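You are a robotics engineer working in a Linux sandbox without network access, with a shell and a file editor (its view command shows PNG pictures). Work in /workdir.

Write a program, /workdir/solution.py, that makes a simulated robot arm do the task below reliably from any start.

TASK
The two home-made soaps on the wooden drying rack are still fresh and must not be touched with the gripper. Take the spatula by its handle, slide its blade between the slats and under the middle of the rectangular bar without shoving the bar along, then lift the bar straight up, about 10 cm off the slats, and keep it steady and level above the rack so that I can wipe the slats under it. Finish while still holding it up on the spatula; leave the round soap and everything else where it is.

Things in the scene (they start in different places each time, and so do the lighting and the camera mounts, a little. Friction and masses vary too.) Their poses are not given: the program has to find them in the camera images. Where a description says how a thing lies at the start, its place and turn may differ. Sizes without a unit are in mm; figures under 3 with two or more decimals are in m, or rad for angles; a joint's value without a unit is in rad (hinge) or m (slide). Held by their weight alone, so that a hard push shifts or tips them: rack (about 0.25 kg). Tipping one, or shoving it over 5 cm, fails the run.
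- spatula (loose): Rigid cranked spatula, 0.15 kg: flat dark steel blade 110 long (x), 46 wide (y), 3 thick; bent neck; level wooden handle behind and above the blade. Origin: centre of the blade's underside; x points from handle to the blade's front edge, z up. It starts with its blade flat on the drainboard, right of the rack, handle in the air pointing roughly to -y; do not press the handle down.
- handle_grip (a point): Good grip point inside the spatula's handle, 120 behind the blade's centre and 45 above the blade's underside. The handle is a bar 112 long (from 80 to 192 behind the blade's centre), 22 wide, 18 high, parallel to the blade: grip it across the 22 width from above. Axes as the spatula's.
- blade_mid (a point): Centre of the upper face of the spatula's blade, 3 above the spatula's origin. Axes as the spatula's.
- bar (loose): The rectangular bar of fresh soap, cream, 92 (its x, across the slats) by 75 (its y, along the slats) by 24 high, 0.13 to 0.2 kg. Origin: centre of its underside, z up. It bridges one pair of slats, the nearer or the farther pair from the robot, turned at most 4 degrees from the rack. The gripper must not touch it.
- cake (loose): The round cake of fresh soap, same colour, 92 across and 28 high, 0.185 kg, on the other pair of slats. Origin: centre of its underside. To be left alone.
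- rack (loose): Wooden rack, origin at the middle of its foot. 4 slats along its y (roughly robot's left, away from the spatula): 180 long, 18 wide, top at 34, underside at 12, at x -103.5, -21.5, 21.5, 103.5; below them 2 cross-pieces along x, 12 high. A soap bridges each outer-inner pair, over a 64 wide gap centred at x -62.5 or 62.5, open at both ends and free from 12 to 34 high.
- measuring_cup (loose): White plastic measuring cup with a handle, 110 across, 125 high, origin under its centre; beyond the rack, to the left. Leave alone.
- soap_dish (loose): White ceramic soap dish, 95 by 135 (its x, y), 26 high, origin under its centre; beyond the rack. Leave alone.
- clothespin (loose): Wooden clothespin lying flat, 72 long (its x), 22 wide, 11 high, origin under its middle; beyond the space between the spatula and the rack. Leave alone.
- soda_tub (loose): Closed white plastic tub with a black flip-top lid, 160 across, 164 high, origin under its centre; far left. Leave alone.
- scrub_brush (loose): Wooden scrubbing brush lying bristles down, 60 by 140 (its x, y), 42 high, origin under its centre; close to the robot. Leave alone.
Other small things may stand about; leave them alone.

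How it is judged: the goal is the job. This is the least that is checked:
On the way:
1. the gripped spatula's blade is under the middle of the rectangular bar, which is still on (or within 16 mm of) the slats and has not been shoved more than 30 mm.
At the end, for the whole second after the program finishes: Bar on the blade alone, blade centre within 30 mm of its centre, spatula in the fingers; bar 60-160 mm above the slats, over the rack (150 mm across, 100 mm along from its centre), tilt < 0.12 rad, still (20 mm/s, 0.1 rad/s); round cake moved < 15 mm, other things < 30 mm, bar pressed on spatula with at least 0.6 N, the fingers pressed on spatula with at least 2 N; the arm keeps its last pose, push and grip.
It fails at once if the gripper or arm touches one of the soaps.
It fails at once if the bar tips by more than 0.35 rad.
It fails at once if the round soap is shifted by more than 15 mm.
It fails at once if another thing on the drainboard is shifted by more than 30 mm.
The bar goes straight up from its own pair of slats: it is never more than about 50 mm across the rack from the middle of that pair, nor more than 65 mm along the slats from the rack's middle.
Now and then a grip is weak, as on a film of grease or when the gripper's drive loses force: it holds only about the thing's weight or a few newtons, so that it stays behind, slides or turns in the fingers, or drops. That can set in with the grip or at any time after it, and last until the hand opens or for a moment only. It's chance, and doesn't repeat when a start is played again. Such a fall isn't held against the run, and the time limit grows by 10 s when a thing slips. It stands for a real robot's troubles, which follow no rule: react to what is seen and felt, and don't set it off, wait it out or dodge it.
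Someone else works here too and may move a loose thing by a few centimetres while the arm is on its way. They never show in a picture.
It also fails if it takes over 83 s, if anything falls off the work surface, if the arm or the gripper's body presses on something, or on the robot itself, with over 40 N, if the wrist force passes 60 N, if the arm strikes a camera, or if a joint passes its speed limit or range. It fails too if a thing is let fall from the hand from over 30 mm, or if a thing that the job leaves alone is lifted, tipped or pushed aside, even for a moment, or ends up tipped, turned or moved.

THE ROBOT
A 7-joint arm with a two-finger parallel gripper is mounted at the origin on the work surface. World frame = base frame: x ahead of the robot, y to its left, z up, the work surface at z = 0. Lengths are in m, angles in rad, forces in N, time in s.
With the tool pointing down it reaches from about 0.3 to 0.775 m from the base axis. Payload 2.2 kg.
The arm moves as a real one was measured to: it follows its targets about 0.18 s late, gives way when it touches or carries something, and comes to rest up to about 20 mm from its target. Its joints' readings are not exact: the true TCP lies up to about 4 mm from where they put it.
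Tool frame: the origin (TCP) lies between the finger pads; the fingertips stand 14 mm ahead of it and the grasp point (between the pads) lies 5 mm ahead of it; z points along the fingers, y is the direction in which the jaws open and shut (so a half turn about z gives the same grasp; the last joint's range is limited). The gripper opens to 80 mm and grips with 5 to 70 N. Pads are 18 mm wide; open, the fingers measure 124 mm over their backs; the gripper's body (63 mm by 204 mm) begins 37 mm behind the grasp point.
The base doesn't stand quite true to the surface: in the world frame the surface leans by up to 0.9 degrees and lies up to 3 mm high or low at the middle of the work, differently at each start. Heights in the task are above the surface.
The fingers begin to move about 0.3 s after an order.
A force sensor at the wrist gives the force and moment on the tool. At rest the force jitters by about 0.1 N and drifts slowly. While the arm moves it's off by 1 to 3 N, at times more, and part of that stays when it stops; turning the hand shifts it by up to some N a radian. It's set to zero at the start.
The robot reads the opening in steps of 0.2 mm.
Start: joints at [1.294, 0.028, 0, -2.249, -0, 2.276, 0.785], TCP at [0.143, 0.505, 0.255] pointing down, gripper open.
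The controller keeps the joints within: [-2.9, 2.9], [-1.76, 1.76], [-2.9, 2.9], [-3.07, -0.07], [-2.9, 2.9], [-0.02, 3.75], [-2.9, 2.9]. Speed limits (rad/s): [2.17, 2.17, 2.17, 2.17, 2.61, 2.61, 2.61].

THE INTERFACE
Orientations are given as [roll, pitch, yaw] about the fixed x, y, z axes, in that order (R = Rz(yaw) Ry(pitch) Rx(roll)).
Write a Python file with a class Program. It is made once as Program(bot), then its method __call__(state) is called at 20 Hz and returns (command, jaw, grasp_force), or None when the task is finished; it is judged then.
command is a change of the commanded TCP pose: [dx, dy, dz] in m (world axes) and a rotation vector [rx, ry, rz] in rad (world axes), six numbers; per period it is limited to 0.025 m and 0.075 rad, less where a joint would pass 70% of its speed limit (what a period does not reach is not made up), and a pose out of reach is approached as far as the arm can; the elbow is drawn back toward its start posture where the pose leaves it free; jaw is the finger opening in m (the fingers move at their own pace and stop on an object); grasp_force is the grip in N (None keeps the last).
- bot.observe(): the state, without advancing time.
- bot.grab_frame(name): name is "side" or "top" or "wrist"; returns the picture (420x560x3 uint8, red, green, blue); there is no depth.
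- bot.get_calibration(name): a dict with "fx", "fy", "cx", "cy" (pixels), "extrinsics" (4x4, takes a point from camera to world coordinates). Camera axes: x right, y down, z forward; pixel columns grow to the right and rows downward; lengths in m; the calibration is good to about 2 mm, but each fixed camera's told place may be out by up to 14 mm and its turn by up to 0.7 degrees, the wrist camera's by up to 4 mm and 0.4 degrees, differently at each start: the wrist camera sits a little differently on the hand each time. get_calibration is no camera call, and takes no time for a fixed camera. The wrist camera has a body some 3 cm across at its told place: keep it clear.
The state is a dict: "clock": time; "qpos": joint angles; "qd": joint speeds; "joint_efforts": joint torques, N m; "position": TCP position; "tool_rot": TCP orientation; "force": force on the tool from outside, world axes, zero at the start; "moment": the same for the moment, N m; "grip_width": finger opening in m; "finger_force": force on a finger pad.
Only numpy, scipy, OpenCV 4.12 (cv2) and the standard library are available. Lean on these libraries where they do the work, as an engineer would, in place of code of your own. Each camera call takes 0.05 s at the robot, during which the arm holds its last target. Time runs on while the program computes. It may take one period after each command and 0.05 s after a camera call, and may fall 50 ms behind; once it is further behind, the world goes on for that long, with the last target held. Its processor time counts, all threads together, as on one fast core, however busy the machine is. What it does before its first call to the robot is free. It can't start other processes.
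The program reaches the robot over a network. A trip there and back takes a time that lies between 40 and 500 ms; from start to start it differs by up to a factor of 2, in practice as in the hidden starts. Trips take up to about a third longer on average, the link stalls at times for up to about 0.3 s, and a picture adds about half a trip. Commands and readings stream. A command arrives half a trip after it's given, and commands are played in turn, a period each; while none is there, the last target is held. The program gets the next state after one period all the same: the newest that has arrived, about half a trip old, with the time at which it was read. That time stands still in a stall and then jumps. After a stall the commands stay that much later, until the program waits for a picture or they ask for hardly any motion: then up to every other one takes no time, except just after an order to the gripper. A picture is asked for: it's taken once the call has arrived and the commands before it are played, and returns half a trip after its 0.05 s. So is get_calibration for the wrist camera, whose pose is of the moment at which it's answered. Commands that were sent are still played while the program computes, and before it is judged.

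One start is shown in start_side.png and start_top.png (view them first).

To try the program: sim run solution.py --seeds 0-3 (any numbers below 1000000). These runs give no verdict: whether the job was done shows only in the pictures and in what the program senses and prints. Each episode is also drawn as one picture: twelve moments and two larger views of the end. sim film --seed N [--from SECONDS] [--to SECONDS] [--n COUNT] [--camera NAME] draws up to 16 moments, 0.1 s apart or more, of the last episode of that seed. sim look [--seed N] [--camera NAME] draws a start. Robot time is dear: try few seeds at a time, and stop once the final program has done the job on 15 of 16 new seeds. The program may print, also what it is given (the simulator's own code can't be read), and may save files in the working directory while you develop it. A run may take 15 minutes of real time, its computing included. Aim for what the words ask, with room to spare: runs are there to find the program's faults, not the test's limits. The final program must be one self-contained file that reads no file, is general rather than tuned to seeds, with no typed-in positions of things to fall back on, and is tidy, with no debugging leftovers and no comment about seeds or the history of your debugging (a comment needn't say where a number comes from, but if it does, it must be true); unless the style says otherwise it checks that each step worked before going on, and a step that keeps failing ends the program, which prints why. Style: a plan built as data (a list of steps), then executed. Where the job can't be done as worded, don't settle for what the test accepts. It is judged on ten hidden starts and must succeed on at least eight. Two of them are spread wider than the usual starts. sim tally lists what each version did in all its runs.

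View /workdir/start_side.png

View /workdir/start_top.png

```bash
cd /workdir; ls -la; sim --help; sim run --help; sim look --help; sim film --help; nproc; python3 -V
```

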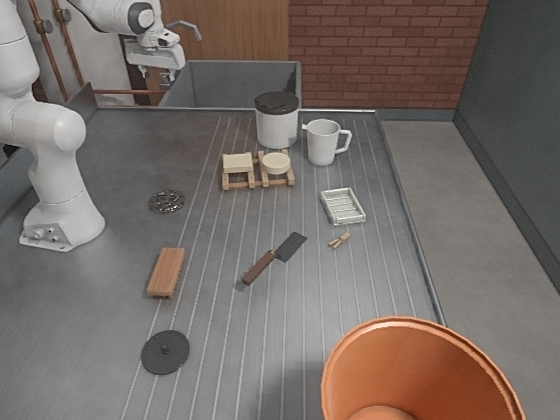

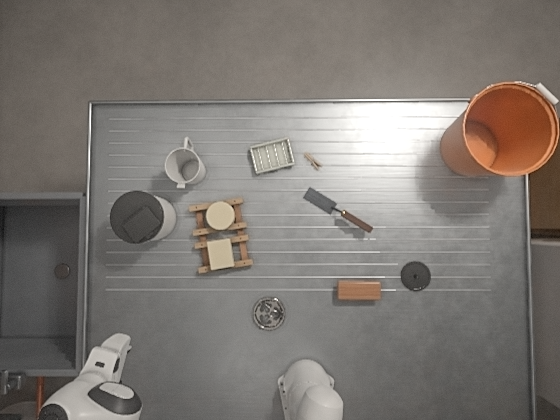

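```text
total 616
drwxr-xr-x  3 agent agent   4096 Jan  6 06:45 .
drwxr-xr-x 23 root  root    4096 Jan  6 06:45 ..
drwxr-xr-x  2 agent agent   4096 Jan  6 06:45 pics
-rw-r--r--  1 agent agent 317942 Jan  1  1970 start_side.png
-rw-r--r--  1 agent agent 294960 Jan  1  1970 start_top.png
usage: sim [-h] {run,look,film,tally} ...

positional arguments:
  {run,look,film,tally}

options:
  -h, --help            show this help message and exit
usage: sim run [-h] [--seeds SEEDS] [--film] program

positional arguments:
  program

options:
  -h, --help     show this help message and exit
  --seeds SEEDS
  --film
usage: sim look [-h] [--seed SEED] [--camera CAMERA]

options:
  -h, --help       show this help message and exit
  --seed SEED
  --camera CAMERA
usage: sim film [-h] [--seed SEED] [--from START] [--to STOP] [--n N]
                [--camera CAMERA]

options:
  -h, --help       show this help message and exit
  --seed SEED
  --from START
  --to STOP
  --n N
  --camera CAMERA
4
Python 3.13.15
```

```bash
cd /workdir; for s in 0 1 2 3 4 5; do sim look --seed $s --camera top; done; sim look --seed 0 --camera wrist; sim look --seed 0; ls -la pics; sim tally
```

```text
picture: /workdir/pics/look_1.png
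picture: /workdir/pics/look_2.png
picture: /workdir/pics/look_3.png
picture: /workdir/pics/look_4.png
picture: /workdir/pics/look_5.png
picture: /workdir/pics/look_6.png
picture: /workdir/pics/look_7.png
picture: /workdir/pics/look_8.png
total 2416
drwxr-xr-x 2 agent agent   4096 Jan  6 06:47 .
drwxr-xr-x 3 agent agent   4096 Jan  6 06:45 ..
-rw-r--r-- 1 agent agent 304919 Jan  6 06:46 look_1.png
-rw-r--r-- 1 agent agent 303829 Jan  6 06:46 look_2.png
-rw-r--r-- 1 agent agent 297295 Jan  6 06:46 look_3.png
-rw-r--r-- 1 agent agent 297664 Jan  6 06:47 look_4.png
-rw-r--r-- 1 agent agent 300611 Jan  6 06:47 look_5.png
-rw-r--r-- 1 agent agent 302489 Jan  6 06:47 look_6.png
-rw-r--r-- 1 agent agent 302679 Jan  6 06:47 look_7.png
-rw-r--r-- 1 agent agent 340432 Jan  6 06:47 look_8.png
no runs yet
```

```bash
cd /workdir; python3 -c "
import cv2,numpy as np
im=[cv2.imread(f'pics/look_{i}.png') for i in range(1,9)]
print([i.shape for i in im])
cv2.imwrite('m.png',np.vstack([np.hstack(im[0:3]),np.hstack(im[3:6]),np.hstack(im[6:8]+[im[0]*0])]))"
```

View /workdir/m.png

```text
[(420, 560, 3), (420, 560, 3), (420, 560, 3), (420, 560, 3), (420, 560, 3), (420, 560, 3), (420, 560, 3), (420, 560, 3)]
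```

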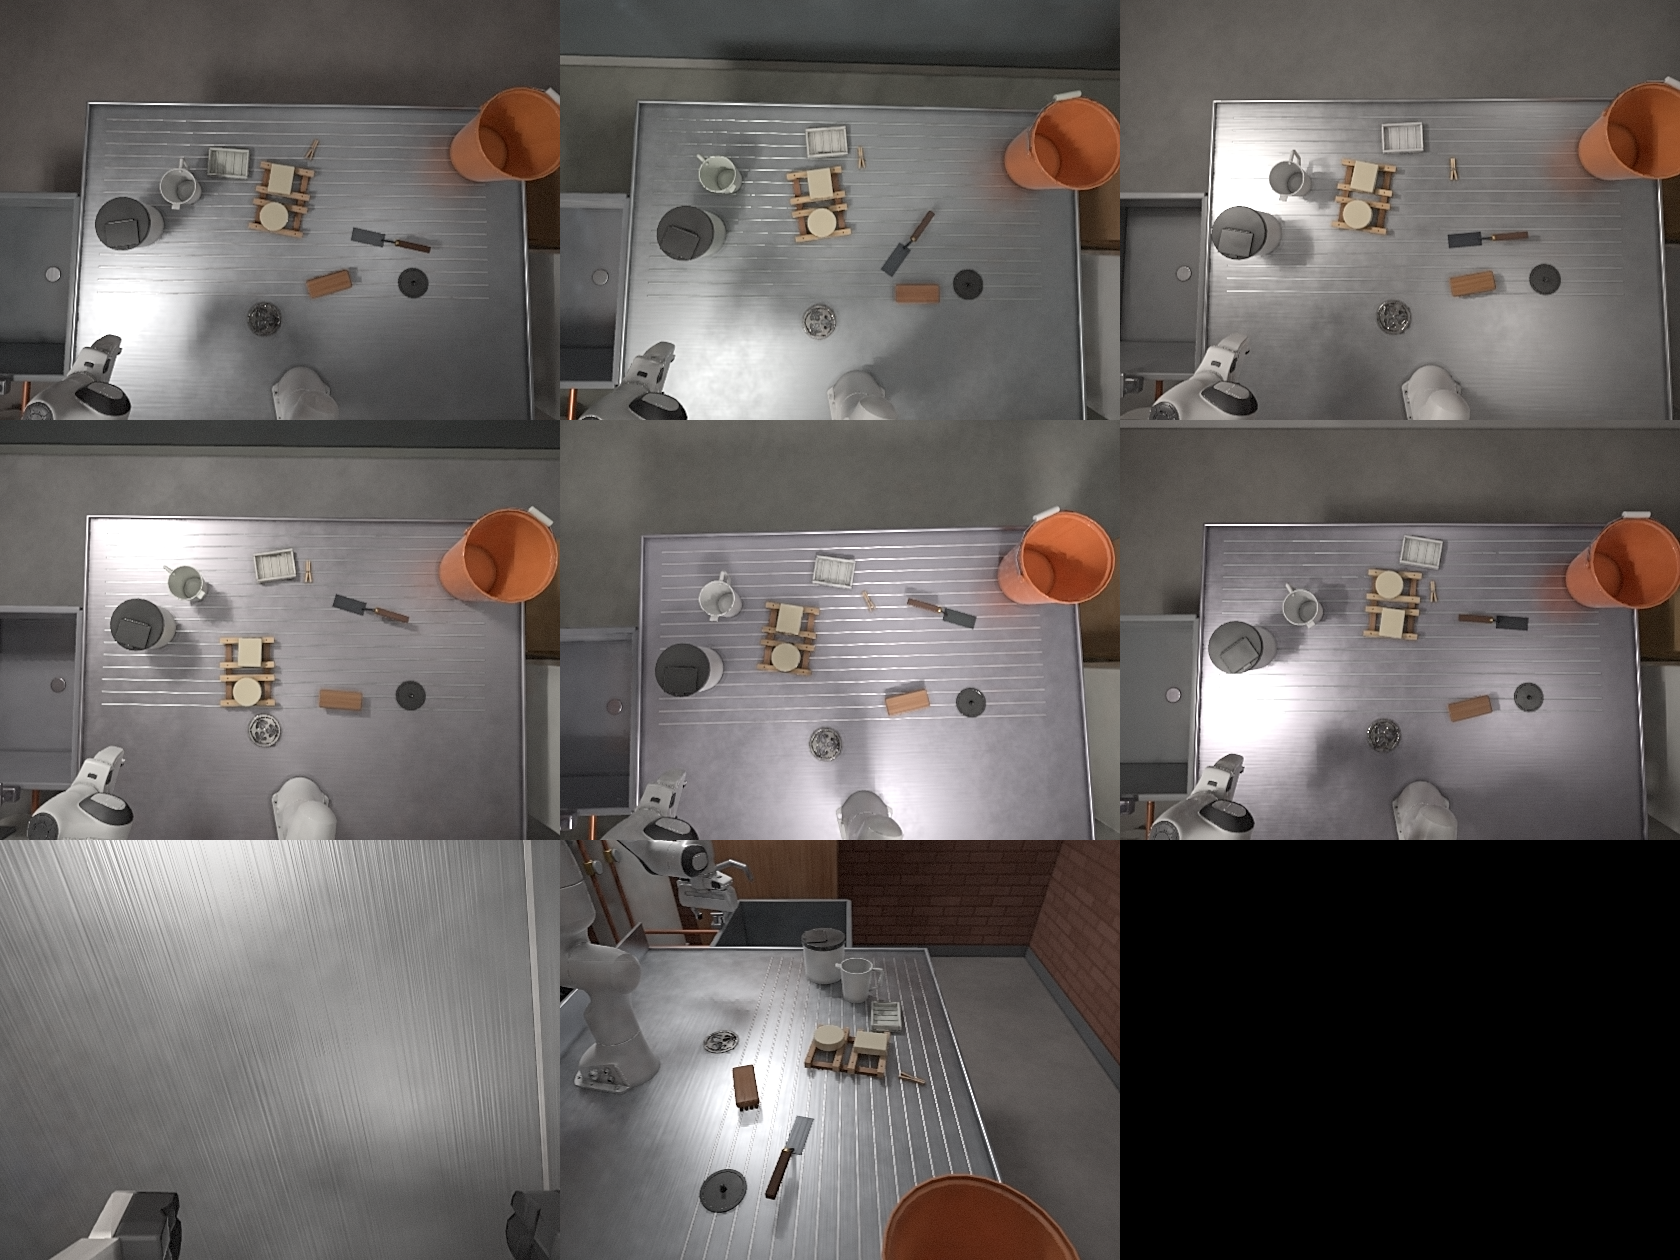

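```bash
cd /workdir; mkdir -p dev data; cat > dev/probe.py <<'E'
import numpy as np, cv2, pickle, time, os
from scipy.spatial.transform import Rotation as Ro
np.set_printoptions(precision=4,suppress=True,linewidth=160)
def down(yaw): return Ro.from_euler('xyz',[np.pi,0,yaw])
class Program:
    def __init__(s,bot):
        s.bot=bot; s.g=s.run(); s.log=[]; s.shots=[]
    def __call__(s,st):
        s.st=st
        if not s.log:
            s.p=np.array(st['position']); s.R=Ro.from_euler('xyz',st['tool_rot']); print(st)
        s.log.append((dict(st),s.p.copy(),s.R.as_rotvec()))
        return next(s.g,None)
    def move(s,p,R,T):
        n=int(T*20); p0=s.p.copy(); R0=s.R; rv=(R*R0.inv()).as_rotvec(); prev=0
        for i in range(1,n+1):
            t=i/n; u=t**3*(10-15*t+6*t*t); d=u-prev; prev=u
            s.p=p0+u*(np.array(p)-p0); s.R=Ro.from_rotvec(rv*u)*R0
            yield np.r_[d*(np.array(p)-p0),d*rv],0.08,None
    def wait(s,T):
        for i in range(int(T*20)): yield np.zeros(6),0.08,None
    def shot(s,name):
        t=s.st['clock']; im=s.bot.grab_frame(name); t1=s.bot.observe()['clock']; c=s.bot.get_calibration(name); st=s.bot.observe()
        s.shots.append((name,im,c,st)); print(name,t,t1,st['clock'],st['position']-s.p,(Ro.from_euler('xyz',st['tool_rot'])*s.R.inv()).as_rotvec(),st['force'],st['qpos'])
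        if name=='wrist':
            T=np.eye(4);T[:3,:3]=Ro.from_euler('xyz',st['tool_rot']).as_matrix();T[:3,3]=st['position']
            c=np.linalg.inv(T)@c['extrinsics']
        if len(s.shots)<5: print(c)
    def run(s):
        for n in('top','side','wrist'): s.shot(n)
        print(s.bot.get_calibration('wrist'))
        for p,y,T in [((.45,.15,.3),1.57,2.5),((.5,-.05,.25),1.57,1.5),((.5,-.1,.15),1.57,1.5),((.45,-.35,.25),1.57,2),((.45,-.3,.25),0,2),((.5,-.25,.25),-1.5,2)]:
            yield from s.move(p,down(y),T); yield from s.wait(1.5); s.shot('wrist')
        s.shot('top');s.shot('side')
        pickle.dump((s.log,s.shots),open(f'data/probe{len(os.listdir("data"))}.pkl','wb'))
E
time sim run dev/probe.py --seeds 0; ls data pics
```

```text
seed 0: ran (29.35 s, 0.09 s of it while the program computed)
  peaks (forces smoothed over 0.04 s; joint_speed as a share of its limit): {'wrist_N': 0.83, 'joint_speed': 0.58}
  printed:
    {'clock': 0.0, 'qpos': array([ 1.2939,  0.0324,  0.0001, -2.2493,  0.    ,  2.2766,  0.7854]), 'qd': array([-0.0024, -0.0004, -0.0019,  0.0006,  0.0012,  0.0031,  0.0003]), 'joint_efforts': array([ -0.0783, -30.1575,  -0.0437,  21.383 ,   0.473 ,   2.4329,   0.0292]), 'position': array([0.1433, 0.5045, 0.2521]), 'tool_rot': array([-3.1416,  0.0051,  1.294 ]), 'force': array([0., 0., 0.]), 'moment': array([-0.0024, -0.0016, -0.0037]), 'finger_force': 0.0, 'grip_width': 0.08058499999999999}
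    top 0.0 0.2667 0.2667 [ 0.  0. -0.] [ 0. -0.  0.] [-0.0161 -0.0857 -0.0107] [ 1.2939  0.0324  0.0001 -2.2493  0.      2.2766  0.7854]
    {'fx': 358.48029064824, 'fy': 358.48029064824, 'cx': 282.28229559087964, 'cy': 210.07576899673515, 'extrinsics': array([[ 0.0054, -0.9972,  0.0741,  0.4954],
           [-0.9999, -0.0047,  0.0102,  0.0557],
           [-0.0098, -0.0741, -0.9972,  1.2156],
           [ 0.    ,  0.    ,  0.    ,  1.    ]])}
    side 0.0 0.7167 0.7167 [ 0. -0. -0.] [ 0. -0.  0.] [-0.0215 -0.0244  0.0266] [ 1.2939  0.0324  0.0001 -2.2493 -0.      2.2766  0.7854]
    {'fx': 402.00361253889264, 'fy': 402.00361253889264, 'cx': 275.9930171182174, 'cy': 200.37458753045325, 'extrinsics': array([[ 0.9996,  0.0019, -0.0299,  0.6087],
           [ 0.0245, -0.6281,  0.7777, -0.8323],
           [-0.0173, -0.7781, -0.6279,  0.7835],
           [ 0.    ,  0.    ,  0.    ,  1.    ]])}
    wrist 0.0 1.2 1.45 [0. 0. 0.] [ 0. -0. -0.] [-0.0002 -0.0179  0.0189] [ 1.2939  0.0324  0.0001 -2.2493 -0.      2.2766  0.7854]
    [[-0.001  -0.9404 -0.3402  0.0722]
     [ 1.     -0.0009 -0.0007 -0.0145]
     [ 0.0004 -0.3402  0.9404 -0.0784]
     [ 0.      0.      0.      1.    ]]
    {'fx': 455.246315461886, 'fy': 455.246315461886, 'cx': 278.56824891253126, 'cy': 208.0775041566062, 'extrinsics': array([[ 0.9616, -0.2573, -0.095 ,  0.1492],
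           [-0.2743, -0.9027, -0.3316,  0.5783],
           [-0.0004,  0.3449, -0.9386,  0.3301],
           [ 0.    ,  0.    ,  0.    ,  1.    ]])}
    wrist 5.6917 6.1833 6.5083 [-0.0042 -0.0001 -0.0032] [-0.0001 -0.0183 -0.0136] [-1.9335  0.1473 -0.0545] [ 0.5615 -0.2016 -0.2298 -2.3929 -0.0648  2.2127 -0.3968]
    [[-0.001  -0.9404 -0.3402  0.0722]
     [ 1.     -0.0008 -0.0007 -0.0145]
     [ 0.0004 -0.3402  0.9404 -0.0784]
     [ 0.      0.      0.      1.    ]]
    wrist 9.45 9.975 10.2167 [-0.0078  0.002  -0.0008] [-0.0076  0.0073 -0.0134] [-1.8827 -0.0402  0.133 ] [ 0.101  -0.046  -0.1955 -2.3532 -0.023   2.3013 -0.8501]
    wrist 13.2167 13.6917 13.9333 [-0.0029  0.0029 -0.0007] [ 0.0021  0.0125 -0.0134] [-1.7343  0.2903  0.3419] [-0.0999  0.1832 -0.091  -2.3675  0.0287  2.5371 -0.9845]
    wrist 17.425 17.9083 18.1583 [-0.0029  0.006  -0.0029] [-0.0006 -0.0101 -0.0156] [-1.7885  0.158  -0.1975] [-0.5446  0.1431 -0.1148 -2.1224  0.0287  2.2728 -1.4457]
    wrist 21.7 22.15 22.475 [ 0.0046 -0.0003 -0.0048] [ 0.0172 -0.002   0.0142] [ 4.9045 -4.8944  0.1473] [-0.5224  0.0998 -0.066  -2.1813  0.0287  2.2726  0.1645]
    wrist 25.975 26.5833 26.8333 [-0.0063  0.0048 -0.0019] [ 0.007  -0.0056  0.0141] [ -0.3513 -11.8407  -0.0696] [-0.4307  0.1084 -0.0328 -2.1635  0.0161  2.2736  1.7975]
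    top 25.975 27.425 27.425 [-0.0063  0.0048 -0.0019] [ 0.007  -0.0056  0.0141] [ -0.3186 -11.8082  -0.1537] [-0.4307  0.1084 -0.0328 -2.1635  0.0161  2.2736  1.7975]
    side 25.975 27.825 27.825 [-0.0063  0.0048 -0.0019] [ 0.007  -0.0056  0.0141] [ -0.3681 -11.9037  -0.162 ] [-0.4307  0.1084 -0.0328 -2.1635  0.0161  2.2736  1.7975]
seed 0 drawn, picture: /workdir/pics/film_1_0.png
1 run
data:
probe0.pkl

pics:
film_1_0.png
look_1.png
look_2.png
look_3.png
look_4.png
look_5.png
look_6.png
look_7.png
look_8.png

real	0m50.834s
user	0m0.050s
sys	0m0.004s
```

```bash
cd /workdir; python3 -c "
import cv2,numpy as np,pickle
log,sh=pickle.load(open('data/probe0.pkl','rb'))
im=[s[1][...,::-1] for s in sh[3:9]]
cv2.imwrite('m.png',np.vstack([np.hstack(im[0:3]),np.hstack(im[3:6])]))
from scipy.spatial.transform import Rotation as Ro
np.set_printoptions(precision=4,suppress=True,linewidth=200)
for st,p,r in log[:210:3]: print(round(st['clock'],2),p,st['position']-p,(Ro.from_euler('xyz',st['tool_rot'])*Ro.from_rotvec(r).inv()).as_rotvec(),st['force'],st['moment'])
"; python3 -c "import matplotlib"
```

View /workdir/m.png

```text
0.0 [0.1433 0.5045 0.2521] [0. 0. 0.] [-0. -0.  0.] [0. 0. 0.] [-0.0024 -0.0016 -0.0037]
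1.87 [0.1439 0.5038 0.2522] [-0.0006  0.0007 -0.0001] [ 0.     -0.     -0.0005] [ 0.0726 -0.0136  0.0187] [ 0.0078 -0.0029 -0.01  ]
2.03 [0.1477 0.4994 0.2527] [-0.0044  0.0051 -0.0007] [-0.0001  0.     -0.004 ] [ 0.109   0.0383 -0.0103] [ 0.0133 -0.0051 -0.0086]
2.17 [0.1567 0.489  0.2542] [-0.0134  0.0155 -0.0021] [-0.0002  0.     -0.0121] [ 0.0058 -0.0253 -0.0331] [-0.0027  0.0047 -0.0028]
2.32 [0.1719 0.4714 0.2565] [-0.0285  0.033  -0.0045] [-0.0005  0.0001 -0.0258] [-0.0574  0.1568  0.0684] [-0.0015  0.0058 -0.0061]
2.45 [0.1933 0.4467 0.2599] [-0.0483  0.0568 -0.0084] [-0.0022  0.0003 -0.0487] [-0.4941  0.6035 -0.0667] [ 0.0299  0.0333 -0.0101]
2.61 [0.2203 0.4156 0.2641] [-0.0672  0.0821 -0.015 ] [-0.0085  0.0018 -0.0726] [-0.6792  0.5297 -0.6067] [ 0.0553  0.054  -0.0106]
2.77 [0.2514 0.3795 0.269 ] [-0.083   0.1051 -0.02  ] [-0.0129  0.0035 -0.0916] [ 0.0698  1.7687 -1.2216] [0.0839 0.0404 0.0023]
2.92 [0.2852 0.3405 0.2742] [-0.0959  0.1238 -0.0223] [-0.0127  0.0062 -0.1063] [ 0.1932  0.8753 -0.5051] [ 0.0794  0.0413 -0.0158]
3.08 [0.3196 0.3008 0.2796] [-0.1004  0.1329 -0.0226] [-0.0088  0.0071 -0.1149] [-0.5458  1.6335  0.5221] [0.0483 0.0211 0.0037]
3.23 [0.3526 0.2625 0.2848] [-0.1002  0.1355 -0.0223] [-0.0033  0.0038 -0.1189] [-0.7592 -0.6804  0.4321] [ 0.0149  0.0308 -0.0056]
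3.38 [0.3826 0.2279 0.2895] [-0.0951  0.13   -0.0215] [ 0.0013  0.0003 -0.1171] [-1.1594 -0.2989 -0.5339] [-0.0031  0.01   -0.0132]
3.49 [0.4078 0.1988 0.2934] [-0.0934  0.1265 -0.021 ] [ 0.0028 -0.0004 -0.1164] [-0.6443  0.9942 -0.7388] [-0.0292  0.018  -0.0001]
3.67 [0.4272 0.1764 0.2964] [-0.0731  0.0989 -0.0172] [ 0.0069 -0.0009 -0.0977] [-1.5971 -0.3236  0.2704] [-0.0456 -0.0031 -0.0056]
3.82 [0.4403 0.1613 0.2985] [-0.061   0.0781 -0.0169] [ 0.0121 -0.001  -0.0834] [ 0.251  -0.3344 -0.0647] [-0.1095  0.0113  0.0018]
3.98 [0.4474 0.153  0.2996] [-0.0442  0.0516 -0.0139] [ 0.0194 -0.0019 -0.0639] [-1.7734  0.0181  0.6725] [-0.1027  0.0368 -0.0021]
4.11 [0.4498 0.1502 0.3   ] [-0.0329  0.0347 -0.0091] [ 0.0243 -0.0058 -0.0493] [-0.7804 -0.4609  0.6585] [-0.1027  0.0559  0.0051]
4.27 [0.45 0.15 0.3 ] [-0.0193  0.0162 -0.004 ] [ 0.0244 -0.0118 -0.0331] [-1.0398 -0.8428  0.5492] [-0.1261  0.0511  0.0009]
4.39 [0.45 0.15 0.3 ] [-0.0114  0.0068 -0.0027] [ 0.0201 -0.0147 -0.0246] [-1.9721  0.3241  0.0627] [-0.1079  0.0762  0.0151]
4.58 [0.45 0.15 0.3 ] [-0.005   0.     -0.0031] [ 0.0123 -0.0162 -0.0182] [-1.3426 -0.0535  0.0069] [-0.0783  0.0714  0.0058]
4.73 [0.45 0.15 0.3 ] [-0.004  -0.0004 -0.0035] [ 0.0065 -0.0174 -0.0154] [-1.75    0.1834  0.2234] [-0.0449  0.0959  0.0011]
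4.88 [0.45 0.15 0.3 ] [-0.0041  0.0001 -0.0035] [ 0.0037 -0.0183 -0.0141] [-1.9028  0.1722 -0.0386] [-0.0361  0.1107  0.0032]
5.03 [0.45 0.15 0.3 ] [-0.0041  0.0002 -0.0033] [ 0.003  -0.0186 -0.0137] [-1.9115  0.2366 -0.0749] [-0.0413  0.1072  0.0119]
5.17 [0.45 0.15 0.3 ] [-0.0041 -0.     -0.0032] [ 0.0027 -0.0187 -0.0137] [-2.0347  0.0244 -0.018 ] [-0.0375  0.0996  0.0062]
5.33 [0.45 0.15 0.3 ] [-0.0041 -0.0001 -0.0032] [ 0.0023 -0.0187 -0.0138] [-1.8612  0.1802 -0.0556] [-0.0356  0.1126  0.0073]
5.48 [0.45 0.15 0.3 ] [-0.0041 -0.0001 -0.0032] [ 0.0019 -0.0185 -0.0138] [-1.9141  0.1718  0.0311] [-0.0337  0.1011  0.0039]
5.62 [0.45 0.15 0.3 ] [-0.0041 -0.0001 -0.0032] [ 0.0015 -0.0185 -0.0138] [-1.9773  0.248   0.043 ] [-0.0364  0.1079 -0.0061]
6.56 [0.45   0.1499 0.3   ] [-0.0042 -0.0001 -0.0032] [-0.0001 -0.0183 -0.0136] [-1.8242  0.1141 -0.0971] [-0.0306  0.106   0.0077]
6.7 [0.451  0.1462 0.299 ] [-0.0052  0.0037 -0.0023] [-0.0001 -0.0183 -0.0136] [-1.8311  0.2146 -0.0115] [-0.0264  0.1042  0.0076]
6.86 [0.4543 0.1327 0.2957] [-0.0085  0.0172  0.0011] [-0.0001 -0.0183 -0.0136] [-1.9167  0.2276 -0.0113] [-0.0262  0.1044  0.0015]
6.99 [0.4605 0.108  0.2895] [-0.0147  0.0417  0.0073] [-0.0001 -0.0183 -0.0136] [-1.8117  0.3837  0.0475] [-0.0124  0.1107  0.0011]
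7.15 [0.4688 0.0747 0.2812] [-0.022   0.072   0.0152] [-0.0012 -0.0177 -0.0128] [-1.8414  1.1919  0.6917] [0.0333 0.1275 0.011 ]
7.29 [0.4781 0.0375 0.2719] [-0.0282  0.0989  0.0228] [-0.0035 -0.0145 -0.0119] [-2.2877  0.7095 -0.0985] [0.0292 0.1102 0.0093]
7.42 [0.4869 0.0023 0.2631] [-0.0325  0.117   0.0285] [-0.0066 -0.0083 -0.0115] [-2.4109  1.4007  0.2365] [ 0.0359  0.1002 -0.0007]
7.59 [ 0.4939 -0.0256  0.2561] [-0.0317  0.1128  0.029 ] [-0.0079  0.0013 -0.0112] [-1.7241  0.9146 -0.1625] [ 0.0358  0.0728 -0.002 ]
7.75 [ 0.4982 -0.0429  0.2518] [-0.0267  0.0904  0.0241] [-0.0075  0.0028 -0.0117] [-2.1582  0.3699  0.6121] [-0.0412  0.0442 -0.0033]
7.91 [ 0.4999 -0.0495  0.2501] [-0.0218  0.058   0.0147] [-0.0056  0.0036 -0.0127] [-1.6661  1.0607  0.671 ] [-0.0884  0.0605  0.0023]
8.03 [ 0.5  -0.05  0.25] [-0.0178  0.0334  0.0076] [-0.0039  0.0047 -0.0135] [-1.6081 -0.7303 -0.4997] [-0.1018  0.0779 -0.0066]
8.2 [ 0.5  -0.05  0.25] [-0.0126  0.0113  0.0016] [-0.0036  0.0064 -0.0141] [-2.102  -0.1671  0.1692] [-0.1078  0.0626  0.0055]
8.36 [ 0.5  -0.05  0.25] [-0.0095  0.0021 -0.0012] [-0.0048  0.0083 -0.0146] [-1.6937 -0.9354  0.123 ] [-0.0747  0.0554 -0.0103]
8.5 [ 0.5  -0.05  0.25] [-0.0083  0.0007 -0.0017] [-0.0056  0.0089 -0.0144] [-1.6013  0.2074  0.0704] [-0.0372  0.0745  0.0053]
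8.66 [ 0.5  -0.05  0.25] [-0.0079  0.0019 -0.0014] [-0.006   0.0082 -0.0125] [-1.7831 -0.0049 -0.0913] [-0.0221  0.0682  0.0127]
8.8 [ 0.5  -0.05  0.25] [-0.0079  0.0022 -0.0013] [-0.0062  0.008  -0.0122] [-1.7082  0.2291  0.0593] [-0.0196  0.0704 -0.0003]
8.9 [ 0.5  -0.05  0.25] [-0.0078  0.0021 -0.0012] [-0.0064  0.0079 -0.0126] [-1.8371  0.1864 -0.025 ] [-0.0187  0.0722  0.0034]
9.11 [ 0.5  -0.05  0.25] [-0.0078  0.002  -0.0011] [-0.0067  0.0077 -0.0133] [-1.9616  0.0584  0.0441] [-0.03    0.0851  0.0066]
9.24 [ 0.5  -0.05  0.25] [-0.0078  0.002  -0.001 ] [-0.0069  0.0075 -0.0134] [-1.9091  0.1182  0.082 ] [-0.0288  0.0803  0.0037]
9.39 [ 0.5  -0.05  0.25] [-0.0078  0.002  -0.0009] [-0.007   0.0074 -0.0134] [-1.9045  0.2103  0.1116] [-0.0213  0.0779  0.0007]
10.22 [ 0.5  -0.05  0.25] [-0.0078  0.002  -0.0008] [-0.0076  0.0073 -0.0134] [-1.9032  0.0535  0.167 ] [-0.0456  0.0863  0.0119]
10.41 [ 0.5    -0.051   0.2481] [-0.0078  0.003   0.0011] [-0.0076  0.0073 -0.0133] [-1.8863 -0.0439  0.1649] [-0.0303  0.0734  0.013 ]
10.53 [ 0.5    -0.0543  0.2413] [-0.0078  0.0064  0.0078] [-0.0076  0.0073 -0.0133] [-1.7579 -0.0201  0.1032] [-0.0332  0.0776  0.0094]
10.71 [ 0.5    -0.0605  0.229 ] [-0.0078  0.0125  0.0201] [-0.0076  0.0074 -0.0133] [-1.7831 -0.0572  0.2283] [-0.0138  0.0716  0.002 ]
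10.86 [ 0.5    -0.0688  0.2124] [-0.0077  0.0201  0.0358] [-0.0075  0.0079 -0.0132] [-2.0292  0.1645  0.5009] [-0.0107  0.0966  0.0048]
11.02 [ 0.5    -0.0781  0.1938] [-0.0064  0.0261  0.0499] [-0.0074  0.0068 -0.013 ] [-1.5059  0.2014  0.4946] [0.0013 0.0759 0.0065]
11.17 [ 0.5    -0.0869  0.1762] [-0.0043  0.0287  0.0575] [-0.0076  0.0062 -0.0128] [-2.4755  0.7123  0.083 ] [-0.0153  0.0671  0.0045]
11.31 [ 0.5    -0.0939  0.1622] [-0.0027  0.0277  0.0565] [-0.0077  0.0066 -0.0128] [-1.6982 -0.2433  0.5437] [0.0024 0.0568 0.0125]
11.46 [ 0.5    -0.0982  0.1535] [-0.0024  0.0225  0.0459] [-0.0078  0.0081 -0.0127] [-1.1557 -0.2193 -0.6323] [-0.029   0.0681 -0.008 ]
11.62 [ 0.5    -0.0999  0.1503] [-0.0026  0.0145  0.0294] [-0.008   0.0102 -0.0127] [-2.1233 -0.2648  0.0984] [-0.0208  0.078  -0.0008]
11.77 [ 0.5  -0.1   0.15] [-0.0027  0.0074  0.0145] [-0.0084  0.0122 -0.0127] [-1.8127 -0.4037 -0.1685] [-0.0306  0.0701  0.0005]
11.9 [ 0.5  -0.1   0.15] [-0.0031  0.0033  0.0052] [-0.0087  0.0138 -0.0126] [-1.0697 -0.2272 -0.4248] [-0.0326  0.054   0.005 ]
12.03 [ 0.5  -0.1   0.15] [-0.0033  0.0015  0.0007] [-0.0089  0.0149 -0.0125] [-1.6473 -0.3128 -0.6626] [-0.0425  0.0525  0.0102]
12.2 [ 0.5  -0.1   0.15] [-0.0033  0.0016 -0.0002] [-0.0077  0.0146 -0.0125] [-1.5603  0.1392 -0.0153] [-0.0116  0.0654  0.0017]
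12.37 [ 0.5  -0.1   0.15] [-0.0031  0.0021 -0.0002] [-0.0063  0.0142 -0.0119] [-1.6908  0.4466  0.0956] [-0.0097  0.0672 -0.0002]
12.46 [ 0.5  -0.1   0.15] [-0.0031  0.0022 -0.0003] [-0.0056  0.014  -0.012 ] [-1.8805  0.4248  0.0531] [-0.0103  0.0724 -0.0007]
12.65 [ 0.5  -0.1   0.15] [-0.0031  0.0023 -0.0004] [-0.0042  0.0137 -0.0123] [-1.5949  0.4016  0.1253] [-0.0165  0.0638  0.0057]
12.82 [ 0.5  -0.1   0.15] [-0.0031  0.0024 -0.0004] [-0.003   0.0135 -0.0126] [-1.5851  0.4029 -0.0176] [-0.0089  0.0614 -0.0016]
12.96 [ 0.5  -0.1   0.15] [-0.003   0.0025 -0.0005] [-0.0021  0.0133 -0.0127] [-1.4727  0.2892  0.2344] [-0.0253  0.0591  0.0141]
13.07 [ 0.5  -0.1   0.15] [-0.003   0.0026 -0.0005] [-0.0013  0.0132 -0.0128] [-1.3778  0.3115  0.0949] [-0.0112  0.0614 -0.005 ]
13.95 [ 0.5  -0.1   0.15] [-0.0029  0.003  -0.0007] [ 0.0021  0.0125 -0.0133] [-1.8505  0.2746  0.2293] [-0.0294  0.0733  0.0021]
14.12 [ 0.4996 -0.1021  0.1509] [-0.0025  0.0051 -0.0015] [ 0.0021  0.0125 -0.0133] [-1.775   0.2823  0.1963] [-0.0299  0.0774  0.004 ]
14.27 [ 0.498  -0.1101  0.1541] [-0.0009  0.0131 -0.0047] [ 0.0021  0.0125 -0.0133] [-1.8734  0.1901  0.2711] [-0.0412  0.0698  0.0069]
Traceback (most recent call last):
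  File "<string>", line 1, in <module>
    import matplotlib
ModuleNotFoundError: No module named 'matplotlib'
```

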